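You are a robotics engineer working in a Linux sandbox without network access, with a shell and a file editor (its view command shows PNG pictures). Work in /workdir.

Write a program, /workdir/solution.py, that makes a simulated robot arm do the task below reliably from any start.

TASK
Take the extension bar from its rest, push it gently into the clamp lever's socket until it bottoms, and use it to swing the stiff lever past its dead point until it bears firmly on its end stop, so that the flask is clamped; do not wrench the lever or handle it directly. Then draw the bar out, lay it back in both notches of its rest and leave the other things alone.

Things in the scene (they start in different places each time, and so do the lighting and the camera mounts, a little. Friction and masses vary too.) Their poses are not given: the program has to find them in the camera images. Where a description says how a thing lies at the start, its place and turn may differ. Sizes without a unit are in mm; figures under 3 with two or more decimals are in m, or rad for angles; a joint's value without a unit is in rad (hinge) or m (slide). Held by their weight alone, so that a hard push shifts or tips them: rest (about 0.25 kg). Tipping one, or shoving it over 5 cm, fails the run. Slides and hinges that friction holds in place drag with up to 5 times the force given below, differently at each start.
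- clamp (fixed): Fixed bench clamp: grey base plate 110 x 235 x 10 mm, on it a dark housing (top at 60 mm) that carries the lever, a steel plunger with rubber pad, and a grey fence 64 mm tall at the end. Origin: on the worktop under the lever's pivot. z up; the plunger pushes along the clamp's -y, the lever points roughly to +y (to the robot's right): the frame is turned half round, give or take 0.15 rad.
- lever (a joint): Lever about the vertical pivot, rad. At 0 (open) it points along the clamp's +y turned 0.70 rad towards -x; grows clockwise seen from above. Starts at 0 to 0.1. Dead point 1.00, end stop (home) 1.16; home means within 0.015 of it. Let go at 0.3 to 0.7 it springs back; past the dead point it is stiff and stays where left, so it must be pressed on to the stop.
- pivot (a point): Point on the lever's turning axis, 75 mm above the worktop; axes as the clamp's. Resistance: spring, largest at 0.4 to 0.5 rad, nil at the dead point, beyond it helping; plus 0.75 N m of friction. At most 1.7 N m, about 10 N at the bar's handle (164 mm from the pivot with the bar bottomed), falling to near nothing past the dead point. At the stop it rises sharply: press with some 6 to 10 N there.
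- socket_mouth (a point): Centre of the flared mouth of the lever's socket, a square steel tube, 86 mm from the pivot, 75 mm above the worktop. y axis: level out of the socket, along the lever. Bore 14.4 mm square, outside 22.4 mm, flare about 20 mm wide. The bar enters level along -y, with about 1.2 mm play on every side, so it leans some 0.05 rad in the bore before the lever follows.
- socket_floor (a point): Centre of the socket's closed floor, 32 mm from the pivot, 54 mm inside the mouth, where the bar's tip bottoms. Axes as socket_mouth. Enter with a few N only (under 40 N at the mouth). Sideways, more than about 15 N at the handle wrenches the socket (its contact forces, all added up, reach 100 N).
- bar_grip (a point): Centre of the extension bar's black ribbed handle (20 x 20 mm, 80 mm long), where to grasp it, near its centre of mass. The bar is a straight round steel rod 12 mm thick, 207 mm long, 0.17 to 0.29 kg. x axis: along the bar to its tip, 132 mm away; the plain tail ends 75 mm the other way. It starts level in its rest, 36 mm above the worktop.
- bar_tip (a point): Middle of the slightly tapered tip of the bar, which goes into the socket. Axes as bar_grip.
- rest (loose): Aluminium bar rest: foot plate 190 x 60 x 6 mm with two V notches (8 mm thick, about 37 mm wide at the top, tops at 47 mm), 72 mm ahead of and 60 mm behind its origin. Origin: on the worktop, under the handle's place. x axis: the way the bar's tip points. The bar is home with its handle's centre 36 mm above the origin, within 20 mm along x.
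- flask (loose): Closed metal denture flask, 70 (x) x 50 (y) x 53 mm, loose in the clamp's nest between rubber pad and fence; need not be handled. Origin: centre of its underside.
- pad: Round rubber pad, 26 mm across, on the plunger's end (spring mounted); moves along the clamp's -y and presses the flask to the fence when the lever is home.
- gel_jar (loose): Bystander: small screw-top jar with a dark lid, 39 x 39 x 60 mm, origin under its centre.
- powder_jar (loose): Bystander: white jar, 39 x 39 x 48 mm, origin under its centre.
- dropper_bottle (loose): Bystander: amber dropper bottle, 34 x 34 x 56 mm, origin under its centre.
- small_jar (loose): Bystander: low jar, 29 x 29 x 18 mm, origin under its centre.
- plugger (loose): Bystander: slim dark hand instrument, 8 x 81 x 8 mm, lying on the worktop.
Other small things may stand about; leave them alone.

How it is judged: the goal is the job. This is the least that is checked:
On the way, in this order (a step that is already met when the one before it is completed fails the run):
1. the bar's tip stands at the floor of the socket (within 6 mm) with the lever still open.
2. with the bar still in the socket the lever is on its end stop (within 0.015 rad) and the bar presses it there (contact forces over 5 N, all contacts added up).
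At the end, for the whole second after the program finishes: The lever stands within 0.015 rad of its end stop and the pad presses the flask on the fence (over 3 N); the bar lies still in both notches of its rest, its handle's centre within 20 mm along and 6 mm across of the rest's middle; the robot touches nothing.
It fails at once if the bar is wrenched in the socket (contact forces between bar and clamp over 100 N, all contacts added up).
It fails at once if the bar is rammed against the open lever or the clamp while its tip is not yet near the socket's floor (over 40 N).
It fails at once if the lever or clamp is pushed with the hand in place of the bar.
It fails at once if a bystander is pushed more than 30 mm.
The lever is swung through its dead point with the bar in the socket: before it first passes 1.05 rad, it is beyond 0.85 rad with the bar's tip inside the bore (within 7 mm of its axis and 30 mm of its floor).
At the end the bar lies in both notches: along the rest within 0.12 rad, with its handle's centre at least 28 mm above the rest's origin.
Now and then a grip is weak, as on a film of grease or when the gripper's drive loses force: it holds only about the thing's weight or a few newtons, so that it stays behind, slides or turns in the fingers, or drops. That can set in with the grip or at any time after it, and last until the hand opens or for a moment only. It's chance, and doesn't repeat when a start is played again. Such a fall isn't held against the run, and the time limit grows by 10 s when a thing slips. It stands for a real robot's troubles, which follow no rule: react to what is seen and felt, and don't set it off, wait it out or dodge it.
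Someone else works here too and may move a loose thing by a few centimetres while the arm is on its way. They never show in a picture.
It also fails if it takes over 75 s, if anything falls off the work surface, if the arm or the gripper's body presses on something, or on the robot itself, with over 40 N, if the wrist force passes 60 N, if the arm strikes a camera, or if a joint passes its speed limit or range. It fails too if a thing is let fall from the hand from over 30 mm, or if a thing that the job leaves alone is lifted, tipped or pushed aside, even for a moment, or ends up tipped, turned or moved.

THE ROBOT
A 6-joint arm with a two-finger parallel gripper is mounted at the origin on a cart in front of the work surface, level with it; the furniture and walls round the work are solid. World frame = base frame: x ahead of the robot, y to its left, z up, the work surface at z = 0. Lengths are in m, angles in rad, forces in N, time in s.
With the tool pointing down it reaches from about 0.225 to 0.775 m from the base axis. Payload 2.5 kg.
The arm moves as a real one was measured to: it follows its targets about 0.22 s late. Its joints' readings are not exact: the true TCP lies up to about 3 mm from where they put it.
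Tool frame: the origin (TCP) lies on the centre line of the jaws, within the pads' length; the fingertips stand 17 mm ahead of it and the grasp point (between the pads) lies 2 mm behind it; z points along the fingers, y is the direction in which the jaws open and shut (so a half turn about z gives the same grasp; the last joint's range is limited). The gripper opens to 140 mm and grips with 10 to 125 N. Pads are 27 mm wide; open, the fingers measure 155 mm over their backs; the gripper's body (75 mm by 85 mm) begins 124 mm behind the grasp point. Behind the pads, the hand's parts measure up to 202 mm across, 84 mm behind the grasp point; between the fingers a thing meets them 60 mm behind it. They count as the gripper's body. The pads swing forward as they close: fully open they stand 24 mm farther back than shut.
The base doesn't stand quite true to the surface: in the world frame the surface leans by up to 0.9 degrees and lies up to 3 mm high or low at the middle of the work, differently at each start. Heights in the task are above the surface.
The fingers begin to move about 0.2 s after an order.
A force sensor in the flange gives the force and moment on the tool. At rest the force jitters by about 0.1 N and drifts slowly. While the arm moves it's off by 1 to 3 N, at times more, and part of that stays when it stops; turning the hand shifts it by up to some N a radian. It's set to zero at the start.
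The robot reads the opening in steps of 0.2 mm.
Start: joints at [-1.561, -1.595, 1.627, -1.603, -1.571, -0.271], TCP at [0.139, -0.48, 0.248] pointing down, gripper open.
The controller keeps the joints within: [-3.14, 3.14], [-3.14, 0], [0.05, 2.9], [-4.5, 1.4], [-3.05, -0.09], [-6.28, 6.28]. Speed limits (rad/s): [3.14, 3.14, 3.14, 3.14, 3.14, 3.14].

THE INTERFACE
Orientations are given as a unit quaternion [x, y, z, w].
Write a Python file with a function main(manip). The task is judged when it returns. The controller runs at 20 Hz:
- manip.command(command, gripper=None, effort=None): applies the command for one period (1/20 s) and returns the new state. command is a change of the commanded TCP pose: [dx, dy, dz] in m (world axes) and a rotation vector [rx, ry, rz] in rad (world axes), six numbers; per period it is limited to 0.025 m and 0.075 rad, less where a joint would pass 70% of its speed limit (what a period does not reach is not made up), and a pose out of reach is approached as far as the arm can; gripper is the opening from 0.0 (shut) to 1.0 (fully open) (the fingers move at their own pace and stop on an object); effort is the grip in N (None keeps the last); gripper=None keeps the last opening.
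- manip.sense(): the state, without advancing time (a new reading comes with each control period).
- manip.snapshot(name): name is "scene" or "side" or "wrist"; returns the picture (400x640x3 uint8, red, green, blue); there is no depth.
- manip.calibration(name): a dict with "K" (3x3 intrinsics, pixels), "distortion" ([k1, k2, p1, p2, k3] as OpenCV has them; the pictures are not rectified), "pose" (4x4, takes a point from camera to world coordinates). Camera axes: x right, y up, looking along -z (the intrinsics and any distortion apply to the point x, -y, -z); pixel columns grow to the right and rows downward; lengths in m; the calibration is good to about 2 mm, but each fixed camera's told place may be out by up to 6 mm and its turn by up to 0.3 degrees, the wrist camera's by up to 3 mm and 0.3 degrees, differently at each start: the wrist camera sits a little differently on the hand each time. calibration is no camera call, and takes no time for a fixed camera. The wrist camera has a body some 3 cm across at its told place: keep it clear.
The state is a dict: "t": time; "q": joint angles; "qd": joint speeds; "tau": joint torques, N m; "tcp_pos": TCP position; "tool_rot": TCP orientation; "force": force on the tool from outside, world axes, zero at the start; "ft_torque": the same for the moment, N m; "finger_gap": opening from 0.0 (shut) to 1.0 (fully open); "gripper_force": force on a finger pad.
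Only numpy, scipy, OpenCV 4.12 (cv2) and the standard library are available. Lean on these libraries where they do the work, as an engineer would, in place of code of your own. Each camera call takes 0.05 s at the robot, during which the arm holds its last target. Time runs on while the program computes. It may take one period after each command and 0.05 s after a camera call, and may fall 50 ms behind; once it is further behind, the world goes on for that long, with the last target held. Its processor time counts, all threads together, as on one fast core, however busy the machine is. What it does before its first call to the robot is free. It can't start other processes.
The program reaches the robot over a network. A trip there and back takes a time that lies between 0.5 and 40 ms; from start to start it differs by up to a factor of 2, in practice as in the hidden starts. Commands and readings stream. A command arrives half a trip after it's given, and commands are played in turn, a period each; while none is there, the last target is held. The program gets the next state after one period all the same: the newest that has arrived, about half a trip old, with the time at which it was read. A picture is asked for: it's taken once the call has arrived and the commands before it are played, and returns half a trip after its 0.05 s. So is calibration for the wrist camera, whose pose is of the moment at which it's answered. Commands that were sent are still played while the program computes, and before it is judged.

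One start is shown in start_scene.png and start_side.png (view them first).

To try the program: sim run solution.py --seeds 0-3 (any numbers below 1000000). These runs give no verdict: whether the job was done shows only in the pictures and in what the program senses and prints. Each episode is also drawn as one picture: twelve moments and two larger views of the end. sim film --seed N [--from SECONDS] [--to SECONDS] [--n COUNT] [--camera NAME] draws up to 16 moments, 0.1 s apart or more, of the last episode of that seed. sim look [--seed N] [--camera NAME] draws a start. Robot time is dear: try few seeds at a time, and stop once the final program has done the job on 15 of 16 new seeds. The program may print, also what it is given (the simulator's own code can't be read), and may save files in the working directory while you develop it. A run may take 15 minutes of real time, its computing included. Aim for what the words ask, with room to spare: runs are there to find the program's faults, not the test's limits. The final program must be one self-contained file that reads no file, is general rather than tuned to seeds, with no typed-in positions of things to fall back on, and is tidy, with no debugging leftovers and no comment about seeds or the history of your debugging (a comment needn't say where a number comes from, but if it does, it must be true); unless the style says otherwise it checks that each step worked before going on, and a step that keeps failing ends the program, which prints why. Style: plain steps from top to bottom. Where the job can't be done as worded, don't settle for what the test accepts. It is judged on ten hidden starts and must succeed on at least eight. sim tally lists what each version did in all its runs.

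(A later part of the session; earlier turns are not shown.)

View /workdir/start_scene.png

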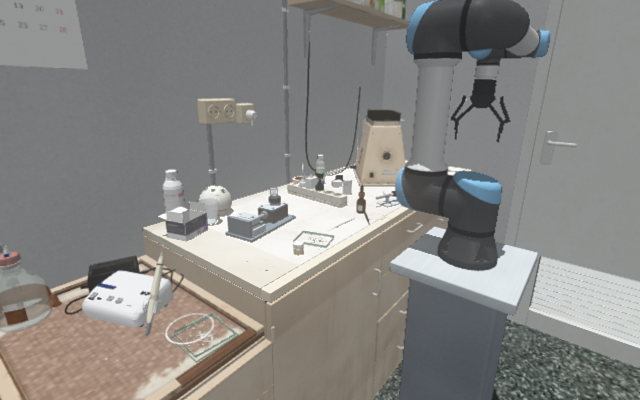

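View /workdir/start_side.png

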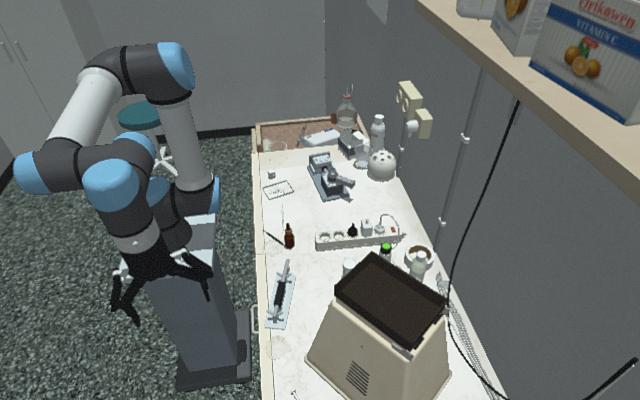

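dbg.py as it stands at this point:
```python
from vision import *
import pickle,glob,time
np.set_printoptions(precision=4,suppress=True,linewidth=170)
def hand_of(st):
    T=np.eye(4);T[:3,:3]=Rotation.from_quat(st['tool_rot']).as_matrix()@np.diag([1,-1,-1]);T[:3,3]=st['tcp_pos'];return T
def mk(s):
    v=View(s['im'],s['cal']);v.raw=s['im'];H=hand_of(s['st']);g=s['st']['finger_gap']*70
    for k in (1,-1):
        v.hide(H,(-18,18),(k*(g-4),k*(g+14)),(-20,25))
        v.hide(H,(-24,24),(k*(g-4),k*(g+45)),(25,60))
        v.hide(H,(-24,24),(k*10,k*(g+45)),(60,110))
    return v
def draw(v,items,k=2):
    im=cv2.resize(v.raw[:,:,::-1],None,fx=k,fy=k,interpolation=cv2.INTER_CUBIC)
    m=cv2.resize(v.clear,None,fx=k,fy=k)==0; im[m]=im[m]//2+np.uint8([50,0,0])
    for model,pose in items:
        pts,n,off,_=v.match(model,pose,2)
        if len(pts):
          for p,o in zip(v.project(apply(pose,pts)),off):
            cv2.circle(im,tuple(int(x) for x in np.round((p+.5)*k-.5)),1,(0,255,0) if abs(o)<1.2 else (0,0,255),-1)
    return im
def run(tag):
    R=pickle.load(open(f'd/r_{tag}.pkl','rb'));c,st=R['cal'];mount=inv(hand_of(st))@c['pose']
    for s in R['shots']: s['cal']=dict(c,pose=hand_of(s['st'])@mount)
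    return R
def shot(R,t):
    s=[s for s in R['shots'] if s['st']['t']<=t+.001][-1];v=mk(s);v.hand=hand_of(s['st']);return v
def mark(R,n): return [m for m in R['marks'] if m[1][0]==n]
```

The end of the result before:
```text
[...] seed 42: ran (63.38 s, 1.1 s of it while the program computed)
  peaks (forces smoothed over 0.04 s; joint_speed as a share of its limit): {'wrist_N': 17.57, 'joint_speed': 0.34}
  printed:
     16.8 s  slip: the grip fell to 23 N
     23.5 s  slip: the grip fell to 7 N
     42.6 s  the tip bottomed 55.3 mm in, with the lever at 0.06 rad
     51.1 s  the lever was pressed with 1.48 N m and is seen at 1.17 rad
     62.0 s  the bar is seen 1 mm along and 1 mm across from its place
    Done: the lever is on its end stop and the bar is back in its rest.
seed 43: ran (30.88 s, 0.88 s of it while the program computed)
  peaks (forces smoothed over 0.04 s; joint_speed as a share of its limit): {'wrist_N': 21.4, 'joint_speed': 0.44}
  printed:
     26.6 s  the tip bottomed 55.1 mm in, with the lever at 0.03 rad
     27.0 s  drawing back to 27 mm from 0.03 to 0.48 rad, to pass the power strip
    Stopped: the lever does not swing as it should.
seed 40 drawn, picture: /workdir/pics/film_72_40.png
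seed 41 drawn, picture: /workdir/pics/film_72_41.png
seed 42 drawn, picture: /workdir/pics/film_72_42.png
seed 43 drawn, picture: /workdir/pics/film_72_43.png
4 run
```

```bash
cd /workdir; sim run x4.py --seeds 43 2>&1 | cut -c1-170
```

View /workdir/pics/film_72_43.png

```text
seed 43: ran (30.82 s, 0.88 s of it while the program computed)
  peaks (forces smoothed over 0.04 s; joint_speed as a share of its limit): {'wrist_N': 21.4, 'joint_speed': 0.44}
  printed:
    TAG 86404
    [2.19] search bar_edges [ 0.4363 -0.3361  0.0406  1.4451  0.      0.    ] 0.9683
    [4.59] search strip_edges [ 0.6644 -0.1287  0.0034 -0.0288  0.      0.    ] 0.8942
    [6.42] search housing_edges [0.5753 0.0858 0.006  3.1364 0.     0.    ] 1.0
    [9.32] lever [ 0.574   0.0838  0.0047 -0.9085  0.      0.    ] 0.9265 0.0337
    [13.23] bar [ 0.4347 -0.3347  0.041   1.4418  0.      0.    ] 1.1307 0.9807
    [14.18] bar near [-0.0001  0.0001  0.     -0.0008  0.      0.    ] 0.9904
    [15.84] grip [-0.0124 -0.0002 -0.0063 -0.0016 -0.0004  0.0003] 0.9718 0.0161 80.1418
    [15.93] leans 0.0 False 0.0057
    [22.39] slide -0.0018 0.208 [ 0.1222 -0.0111 -0.3441] 0.0047
    [22.95] slide 0.0062 0.208 [ 0.2998 -0.0134 -1.1618] 0.0047
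    [23.50] slide 0.0142 0.208 [ 0.2332  0.0572 -0.8454] 0.0047
    [24.06] slide 0.0222 0.2023 [-0.387  -0.0089 -1.0281] 0.0047
    [24.61] slide 0.0312 0.0997 [-0.3734  0.0622 -0.5576] 0.0047
    [25.11] slide 0.0412 0.0588 [ 0.2399  0.0315 -1.2925] 0.0047
    [25.67] slide 0.0512 0.0384 [ 0.1283  0.0453 -1.036 ] 0.0046
    [26.22] slide 0.0537 0.0348 [ 0.0463  0.0484 -0.7788] 0.0046
    [26.68] bottom 0.055
     26.7 s  the tip bottomed 55.0 mm in, with the lever at 0.03 rad
    [27.27] detour 0.0337 0.1037 0.3737 0.0337 -0.5 0.027 0.4437 -0.0056
     27.0 s  drawing back to 27 mm from 0.03 to 0.48 rad, to pass the power strip
    [28.38] slide 0.041 0.0593 [ 0.6137 -0.057  -1.365 ] 0.0046
    [28.93] slide 0.0271 0.1317 [ 0.6885 -0.1875 -1.4375] 0.0046
    [29.48] swing 0.0337 0.0076 [  2.2342 -15.3857  -4.8588   2.3875   1.1347] 0.027 0.0138
    Stopped: the lever does not swing as it should.
seed 43 drawn, picture: /workdir/pics/film_73_43.png
1 run
```

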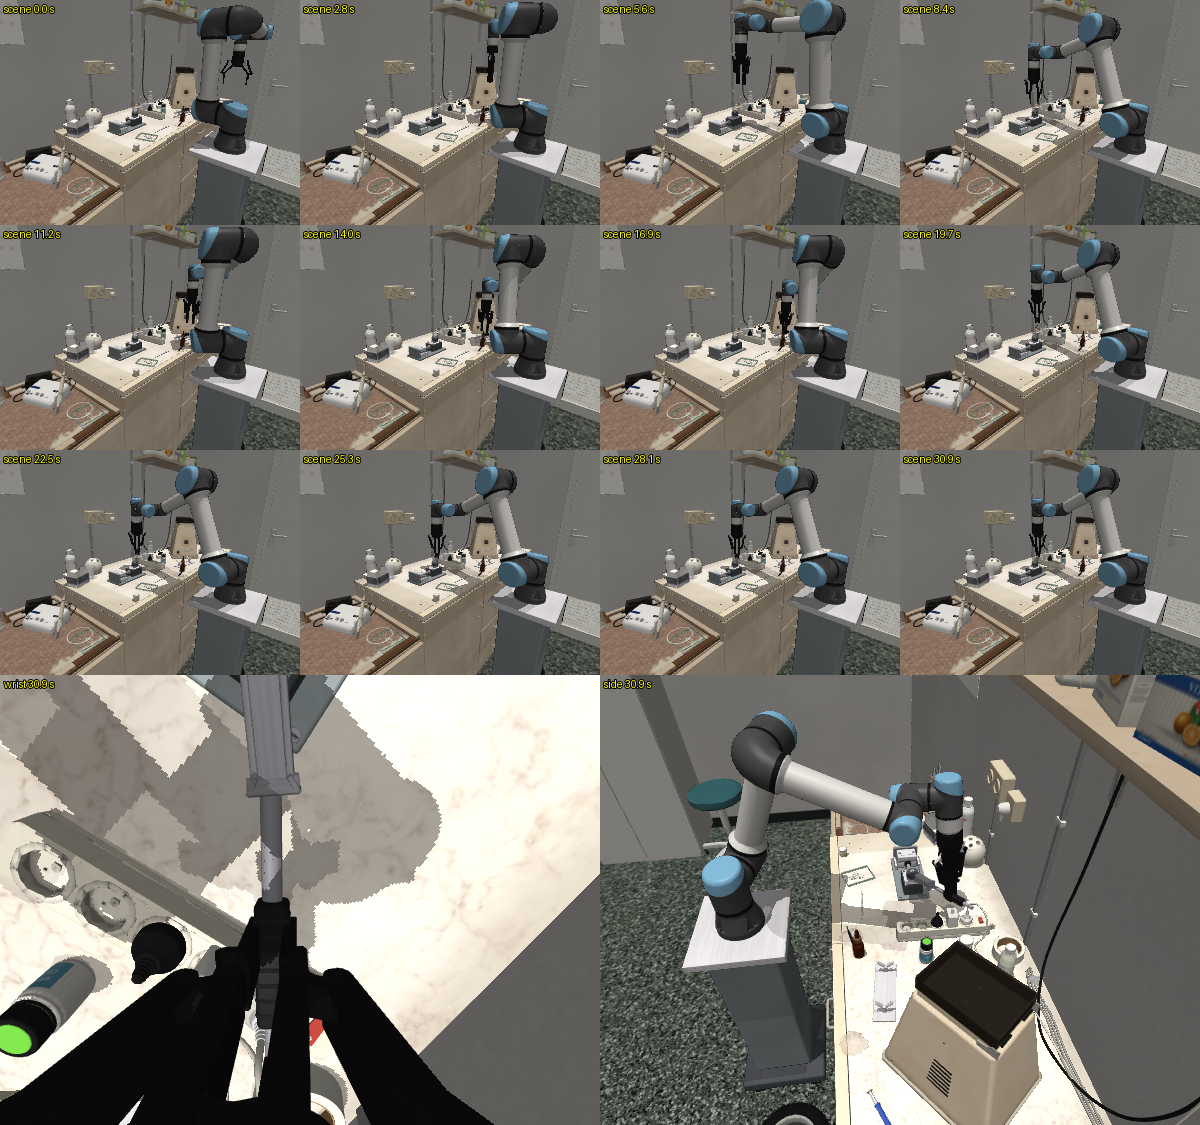

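```bash
cd /workdir; cat > t12.py <<'E'
import numpy as np,re,glob,sys
exec(open('solution.py').read())
np.set_printoptions(precision=1,suppress=True,linewidth=190)
P=set()
import pickle
for f in glob.glob('d/r_*.pkl'):
    R=pickle.load(open(f,'rb'))
    for m in R.get('marks',[]) if isinstance(R,dict) else []:
        if m[1][0]=='lever' and len(m[1])>3: P.add((round(m[1][1][0],3),round(m[1][1][1],3),round(m[1][1][3]+m[1][3],2)))
print(sorted((float(a),float(b),float(c)) for a,b,c in P))
def mk(x,y,h,a):
    lever=frame(x,y,0.0,h); hous=frame(x,y,0,h-OPEN_HEADING+a)
    return Clamp(hous,lever,apply(frame(0.665,-0.131,0,-0.03),strip_posts()))
def plan(clamp):
    angles = np.arange(clamp.angle, END_STOP, 0.01)
    blocked = [a for a in angles if clamp.room(a, [SOCKET_DEPTH], -1.6) < 2 * MM]
    if not blocked: return None
    depths = np.arange(PART_WAY, SOCKET_DEPTH + MM, 0.003)
    end = next((a for a in angles if a > blocked[-1] and clamp.room(a, depths, 0) > 4 * MM), None)
    def room(start, lean, depth):
        return min([clamp.room(start, depths[depths >= depth], lean)]
                   + [clamp.room(start, [depth], taken_up) for taken_up in np.arange(lean, -1, -0.2)]
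                   + [clamp.room(a, [depth], -1) for a in np.arange(start, end, 0.04)])
    starts = [angles[0]] + [a for a in angles[1:] if -0.05 < a - blocked[0] < 0.005]
    r24=max(room(*w) for w in itertools.product(starts, (0, -0.5, -0.75, -1), depths[1:4]))
    r21=max(room(*w) for w in itertools.product(starts, (0, -0.5, -0.75, -1), depths[:1]))
    al=np.arange(STAND_OFF,SOCKET_DEPTH+MM,.003)
    hop=[(round(s,2),round(1e3*max(clamp.room(s,al,l) for l in (-1,0,.5,1)),1), round(1e3*min([clamp.room(s,al[al<.022],-1)]+[clamp.room(a,[PART_WAY],0) for a in np.arange(s+.13,end+.05,.03)]),1)) for s in starts] if max(r24,r21)<0 else None
    return round(blocked[0],2),round(end,2),round(r24*1e3,1),round(r21*1e3,1),hop
rng=np.random.default_rng(1); n=0;k=0
depths=np.arange(STAND_OFF,SOCKET_DEPTH,0.003)
for i in range(300):
    a=rng.uniform(0,.1); c=mk(rng.uniform(.52,.635),rng.uniform(.07,.27),-0.87-a+rng.uniform(-.45,.45),a)
    if max(c.room(c.angle,depths,l) for l in (-1,-.5,0,.5,1))<0: continue
    p=plan(c)
    if p:
        n+=1
        if p[2]<0.5: k+=1; print(c.lever[:2,3]*1e3,round(heading(c.lever),2),round(a,2),str(p).replace('np.float64',''))
print(n,k)
E
python3 t12.py
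```

```text
[(0.529, 0.134, -1.08), (0.533, 0.1, -1.14), (0.54, 0.193, -0.71), (0.545, 0.157, -1.03), (0.55, 0.136, -0.89), (0.552, 0.125, -0.79), (0.556, 0.263, -0.75), (0.56, 0.148, -0.99), (0.561, 0.262, -0.63), (0.567, 0.139, -1.21), (0.568, 0.171, -1.17), (0.57, 0.114, -0.99), (0.572, 0.131, -1.34), (0.573, 0.12, -1.05), (0.574, 0.084, -0.87), (0.58, 0.117, -0.76), (0.581, 0.186, -0.98), (0.587, 0.088, -1.37), (0.59, 0.101, -0.73), (0.59, 0.148, -0.71), (0.59, 0.264, -0.74), (0.592, 0.077, -1.12), (0.597, 0.108, -1.06), (0.6, 0.121, -1.1), (0.602, 0.237, -0.81), (0.604, 0.241, -0.57), (0.632, 0.125, -0.6)]
[629.3  98.8] -0.52 0.05 ((0.66), (1.09), (-5.3), (-5.5), [((0.05), (50.0), (-6.0)), ((0.62), (23.6), (-10.4)), ((0.63), (22.1), (-10.4)), ((0.64), (19.7), (-10.2)), ((0.65), (17.3), (-10.5)), ((0.66), (14.8), (-9.3))])
[630.8 100.1] -0.97 0.08 ((0.24), (0.68), (-5.7), (-5.3), [((0.08), (46.4), (-5.8)), ((0.19), (27.2), (-9.1)), ((0.2), (25.8), (-9.5)), ((0.21), (23.9), (-10.4)), ((0.22), (21.9), (-10.3)), ((0.23), (19.4), (-10.4)), ((0.24), (17.0), (-10.4))])
[617.4  94.9] -0.69 0.03 ((0.41), (0.85), (-5.4), (-5.2), [((0.03), (50.0), (-5.7)), ((0.36), (26.9), (-9.1)), ((0.37), (25.2), (-9.8)), ((0.38), (24.0), (-10.5)), ((0.39), (21.6), (-10.4)), ((0.4), (19.1), (-10.5)), ((0.41), (16.7), (-10.5))])
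[607.5  75.3] -0.95 0.04 ((0.08), (0.59), (-5.8), (-5.7), [((0.04), (20.7), (-10.4)), ((0.05), (19.1), (-10.5)), ((0.06), (17.6), (-10.5)), ((0.07), (15.3), (-10.4)), ((0.08), (14.0), (-10.5))])
[629.5 100.9] -0.88 0.02 ((0.27), (0.7), (-5.3), (-5.5), [((0.02), (50.0), (-5.7)), ((0.23), (25.0), (-10.4)), ((0.24), (23.5), (-10.5)), ((0.25), (21.0), (-10.4)), ((0.26), (18.6), (-10.5)), ((0.27), (16.1), (-10.2))])
[602.5 125.3] -1.21 0.01 ((0.02), (0.23), (-0.5), (-0.5), [((0.01), (5.9), (7.8)), ((0.02), (4.2), (7.8))])
[561.4  88.7] -0.79 0.01 ((0.16), (0.5), (-0.4), (-0.4), [((0.01), (39.0), (-4.7)), ((0.12), (14.5), (1.6)), ((0.13), (11.9), (3.2)), ((0.14), (10.7), (2.7)), ((0.15), (9.0), (2.7)), ((0.16), (7.5), (2.7))])
[598.8 101.3] -1.02 0.04 ((0.14), (0.45), (-3.4), (-3.4), [((0.04), (18.5), (-6.9)), ((0.1), (6.0), (3.2)), ((0.11), (4.8), (2.9)), ((0.12), (4.4), (2.9)), ((0.13), (3.0), (2.6)), ((0.14), (2.3), (2.6))])
[592.1 109.3] -1.12 0.02 ((0.02), (0.3), (-0.8), (-1.1), [((0.02), (6.2), (4.6))])
[596.4 102.1] -1.01 0.09 ((0.18), (0.49), (-1.9), (-1.9), [((0.09), (17.2), (-5.2)), ((0.13), (9.8), (3.2)), ((0.14), (7.5), (3.5)), ((0.15), (6.0), (3.2)), ((0.16), (4.8), (3.2)), ((0.17), (3.7), (2.9)), ((0.18), (3.8), (2.9))])
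[620.2  97.6] -0.99 0.05 ((0.17), (0.58), (-5.2), (-5.4), [((0.05), (37.0), (-6.0)), ((0.13), (21.5), (-10.3)), ((0.14), (19.0), (-10.3)), ((0.15), (16.6), (-10.4)), ((0.16), (14.1), (-8.1)), ((0.17), (11.7), (-5.6))])
[634.1  78.5] -0.67 0.1 ((0.53), (1.07), (-8.2), (-9.5), [((0.1), (50.0), (-10.4)), ((0.48), (21.6), (-10.3)), ((0.49), (19.6), (-10.4)), ((0.5), (17.5), (-10.5)), ((0.51), (15.9), (-10.5)), ((0.52), (13.9), (-10.5)), ((0.53), (11.9), (-10.5))])
[524.3  90.5] -0.9 0.05 ((0.05), (0.28), (-4.2), (-4.2), [((0.05), (2.8), (6.5))])
[616.2 113.8] -0.84 0.06 ((0.42), (0.72), (0.0), (0.0), None)
[577.2  89.6] -0.88 0.02 ((0.14), (0.48), (-4.1), (-4.1), [((0.02), (28.5), (-6.0)), ((0.1), (10.0), (1.2)), ((0.11), (8.5), (2.1)), ((0.12), (6.7), (2.0)), ((0.13), (4.7), (2.0)), ((0.14), (3.9), (1.6))])
[619.3  99.3] -0.62 0.07 ((0.56), (0.97), (-5.3), (-5.5), [((0.07), (50.0), (-5.8)), ((0.52), (21.6), (-10.3)), ((0.53), (19.1), (-10.4)), ((0.54), (16.7), (-10.2)), ((0.55), (14.2), (-7.7)), ((0.56), (11.7), (-5.3))])
[601.1 107.1] -0.65 0.08 ((0.56), (0.87), (-0.8), (-0.8), [((0.08), (50.0), (-5.8)), ((0.52), (8.4), (4.3)), ((0.53), (6.9), (4.0)), ((0.54), (5.9), (4.0)), ((0.55), (4.4), (3.7)), ((0.56), (4.4), (3.7))])
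[555.2  77.8] -0.71 0.09 ((0.27), (0.62), (-3.5), (-3.5), [((0.09), (40.5), (-5.4)), ((0.22), (15.0), (-2.7)), ((0.23), (12.6), (-0.9)), ((0.24), (11.0), (1.6)), ((0.25), (9.7), (1.2)), ((0.26), (7.1), (1.2)), ((0.27), (5.8), (1.2))])
[623.6  73.1] -1.09 0.04 ((0.04), (0.54), (-9.5), (-9.5), [((0.04), (5.7), (-6.7))])
[630.3 116. ] -0.88 0.07 ((0.45), (0.75), (-0.2), (-0.2), [((0.07), (50.0), (-5.2)), ((0.4), (6.4), (4.9)), ((0.41), (4.6), (4.9)), ((0.42), (4.5), (4.8)), ((0.43), (3.1), (4.8)), ((0.44), (3.2), (4.6)), ((0.45), (1.2), (4.6))])
[635.  115.4] -0.85 0.07 ((0.51), (0.8), (-0.7), (-0.7), [((0.07), (50.0), (-5.2)), ((0.46), (4.4), (4.7)), ((0.47), (4.3), (4.7)), ((0.48), (2.9), (4.5)), ((0.49), (2.3), (4.5)), ((0.5), (1.2), (4.4)), ((0.51), (-0.9), (4.4))])
[611.2  80.3] -1.04 0.07 ((0.07), (0.54), (-5.8), (-5.6), [((0.07), (9.8), (-6.7))])
53 22
```

```bash
cd /workdir; cat > t13.py <<'E'
import pickle,numpy as np,cv2
import dbg
exec(open('solution.py').read())
np.set_printoptions(precision=1,suppress=True,linewidth=190)
R=dbg.run(86404); M=[m[1] for m in R['marks']]
g=lambda *k:[m for m in M if all(isinstance(a,str) and a==b for a,b in zip(m,k))]
strip=raised(frame(*g('search','strip_edges')[0][2]),0.0047); grip=frame(*g('grip')[0][1]); lever=frame(*g('lever')[0][1])
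P=strip_posts(); groups={'adaptor':P[:88],'r11':P[88:101],'r7':P[101:114],'r4':P[114:127],'cable':P[127:]}
for c,st in R['log']:
    if st['t']<26.5: continue
    bar=dbg.hand_of(st)@grip; out=[]
    for k,p in groups.items():
        x,y,z=apply(inv(level(bar)),apply(strip,p)).T/MM; x/=bar[2,2]; z-=x*bar[2,0]
        out.append([np.max([b-x,x-f,np.abs(y)-w,-bl-z],axis=0).min() for b,f,w,bl in ((-75,132,6,6),(-40,40,10.5,10.5),(-2,26,22,11))])
    if round(st['t']*20)%3==0 or st['t']>29: print(round(st['t'],2),np.array(out).ravel(),np.array(st['force']),np.array(st['ft_torque'])*10, apply(inv(strip),apply(bar,[-.075,0,0]))*1e3)
v=dbg.shot(R,4.59); im=cv2.resize(v.raw[:,:,::-1],None,fx=2,fy=2)
for p in v.project(apply(strip,P)): cv2.circle(im,tuple(int(2*x) for x in p),1,(0,0,255),-1)
cv2.imwrite('a.png',im)
E
python3 t13.py
```

View /workdir/a.png

```text
26.73 [23.5 19.  29.9 10.1 38.  76.  11.5 41.9 79.9 13.9 44.8 82.8 16.1 51.1 89.1] [ 1.6 -9.4 -3. ] [-13.8 -14.1  -1.7] [55.5 25.6 81.8]
26.98 [23.4 18.9 29.9 10.  37.8 75.8 11.4 41.7 79.7 13.8 44.6 82.6 15.9 50.9 88.9] [ 0.7 -8.2 -2.8] [-10.1  -9.8  -1.3] [55.6 25.5 81.7]
27.02 [23.4 18.9 29.9 10.  37.8 75.8 11.3 41.6 79.6 13.8 44.6 82.6 15.9 50.9 88.9] [-0.2 -7.4 -2.6] [-7.3 -7.4 -1.3] [55.7 25.4 81.6]
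27.32 [23.5 19.  30.   9.9 37.6 75.6 11.1 41.5 79.5 13.9 44.4 82.4 15.7 50.7 88.7] [-2.1 -4.8 -2.4] [ 0.3 -1.2 -1.2] [55.8 25.3 81.3]
27.47 [23.2 18.7 29.7  9.7 37.6 75.6 11.2 41.5 79.5 13.5 44.4 82.4 15.7 50.7 88.7] [-2.2 -4.5 -2.6] [ 0.7 -1.1 -1.2] [55.6 25.1 81.2]
27.62 [21.9 17.4 29.7  8.2 37.8 75.8 10.9 41.7 79.7 12.2 44.6 82.6 15.8 50.8 88.8] [-2.1 -4.9 -2.5] [ 0.5 -0.8 -1.2] [54.4 24.1 81.2]
27.77 [21.1 16.6 29.9  7.3 37.9 75.9 10.  41.8 79.8 12.  44.7 82.7 15.9 50.9 88.9] [-1.7 -4.4 -2.4] [ 0.5 -0.8 -1.1] [53.7 23.5 81.3]
27.92 [20.9 16.4 30.   7.  37.9 75.9  9.7 41.8 79.8 11.7 44.7 82.7 15.9 50.9 88.9] [-2.  -4.6 -2.2] [ 0.5 -0.9 -1.1] [53.5 23.4 81.3]
28.07 [20.7 16.2 29.   6.8 36.9 74.9  9.5 40.8 78.8 11.3 43.7 81.7 15.  50.  88. ] [-2.  -3.9 -2.6] [ 2.3  0.1 -1.1] [54.  22.5 81.7]
28.22 [20.3 15.8 27.2  6.1 33.9 71.9  7.4 37.8 75.8 10.  40.8 78.8 12.  47.  85. ] [-1.8 -3.8 -2.7] [ 2.3  0.1 -1.1] [55.5 19.8 82.8]
28.48 [19.5 15.  23.7  3.1 28.4 66.4  5.8 32.3 70.3  8.7 35.2 73.2  8.1 41.4 79.4] [-2.9 -3.8 -3. ] [ 2.5  0.2 -1.2] [58.2 14.7 85.1]
28.52 [19.3 14.8 22.6  3.6 27.2 65.2  5.5 31.1 69.1  8.5 34.1 72.1  7.9 40.3 78.3] [-2.5 -3.9 -2.8] [ 2.6  0.1 -1.2] [58.7 13.7 85.7]
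28.77 [17.9 13.4 20.   6.8 21.5 59.5  3.7 25.4 63.4  6.7 28.3 66.3  5.  34.5 72.5] [-2.7 -3.8 -2.9] [ 3.1  0.3 -1.3] [60.9  7.9 89.6]
28.82 [17.5 13.  19.   7.6 20.4 58.4  3.3 24.4 62.4  6.3 27.3 65.3  4.6 33.5 71.5] [-1.9 -3.9 -2.7] [ 3.1  0.4 -1.2] [61.2  6.8 90.5]
29.02 [15.6 11.1 15.2 12.  16.3 54.3  1.1 20.2 58.2  3.7 23.1 61.1  2.  29.3 67.3] [-2.6 -3.5 -2.3] [ 4.8  1.6 -1.1] [61.7  1.8 96. ]
29.07 [15.1 10.6 14.8 13.3 15.4 53.4  2.2 19.4 57.4  3.2 22.3 60.3  1.4 28.4 66.4] [-2.5 -3.9 -1.7] [ 4.8  1.4 -1.1] [61.7  0.8 97.5]
29.12 [14.8 10.3 14.5 14.2 14.9 52.9  2.8 18.8 56.8  2.7 21.8 59.8  0.9 27.9 65.9] [-2.2 -4.1 -2.3] [ 5.5  1.6 -1.2] [61.7  0.1 98.6]
29.18 [14.4  9.9 14.1 14.8 14.4 52.4  3.5 18.4 56.4  2.4 21.4 59.4  0.5 27.5 65.5] [-1.9 -3.7 -2.3] [ 5.6  1.5 -1.1] [61.6 -0.5 99.3]
29.23 [14.1  9.6 13.8 15.2 14.1 52.1  3.9 18.1 56.1  2.  21.  59.   0.2 27.2 65.2] [-1.8 -3.5 -2.4] [ 5.8  1.2 -1.1] [61.5 -1.  99.9]
29.27 [13.6  9.1 13.3 15.5 13.9 51.9  4.1 17.8 55.8  1.5 20.8 58.8 -0.3 26.9 64.9] [-1.6 -3.  -2.3] [ 8.3 -0.5 -1.6] [ 61.3  -1.5 100.2]
29.32 [13.2  8.7 12.9 15.7 13.8 51.8  4.2 17.8 55.8  1.1 20.7 58.7 -0.8 26.8 64.8] [-0.7 -1.7 -2.7] [12.5 -3.5 -2.4] [ 60.9  -1.8 100.4]
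29.38 [12.6  8.1 12.8 15.8 13.8 51.8  4.3 17.8 55.8  0.4 20.8 58.8 -1.4 26.8 64.8] [ 0.8 -0.8 -2.9] [16.6 -8.2 -3.2] [ 60.4  -2.2 100.6]
29.43 [12.   7.5 12.9 16.  13.8 51.8  4.5 17.8 55.8 -0.3 20.8 58.8 -2.2 26.9 64.9] [ 4.4  1.1 -3.6] [ 23.1 -18.8  -2.4] [ 59.8  -2.6 100.7]
29.48 [11.3  6.8 13.  16.2 13.9 51.9  4.7 17.9 55.9 -1.2 20.8 58.8 -3.  26.9 64.9] [10.5  3.7 -6.7] [ 32.3 -38.8   1.8] [ 59.1  -3.1 100.9]
29.52 [10.7  6.2 13.2 16.3 14.  52.   4.8 17.9 55.9 -1.9 20.9 58.9 -3.1 27.  65. ] [15.5  6.1 -8.6] [ 39.7 -56.3   4.9] [ 58.4  -3.5 101.1]
```

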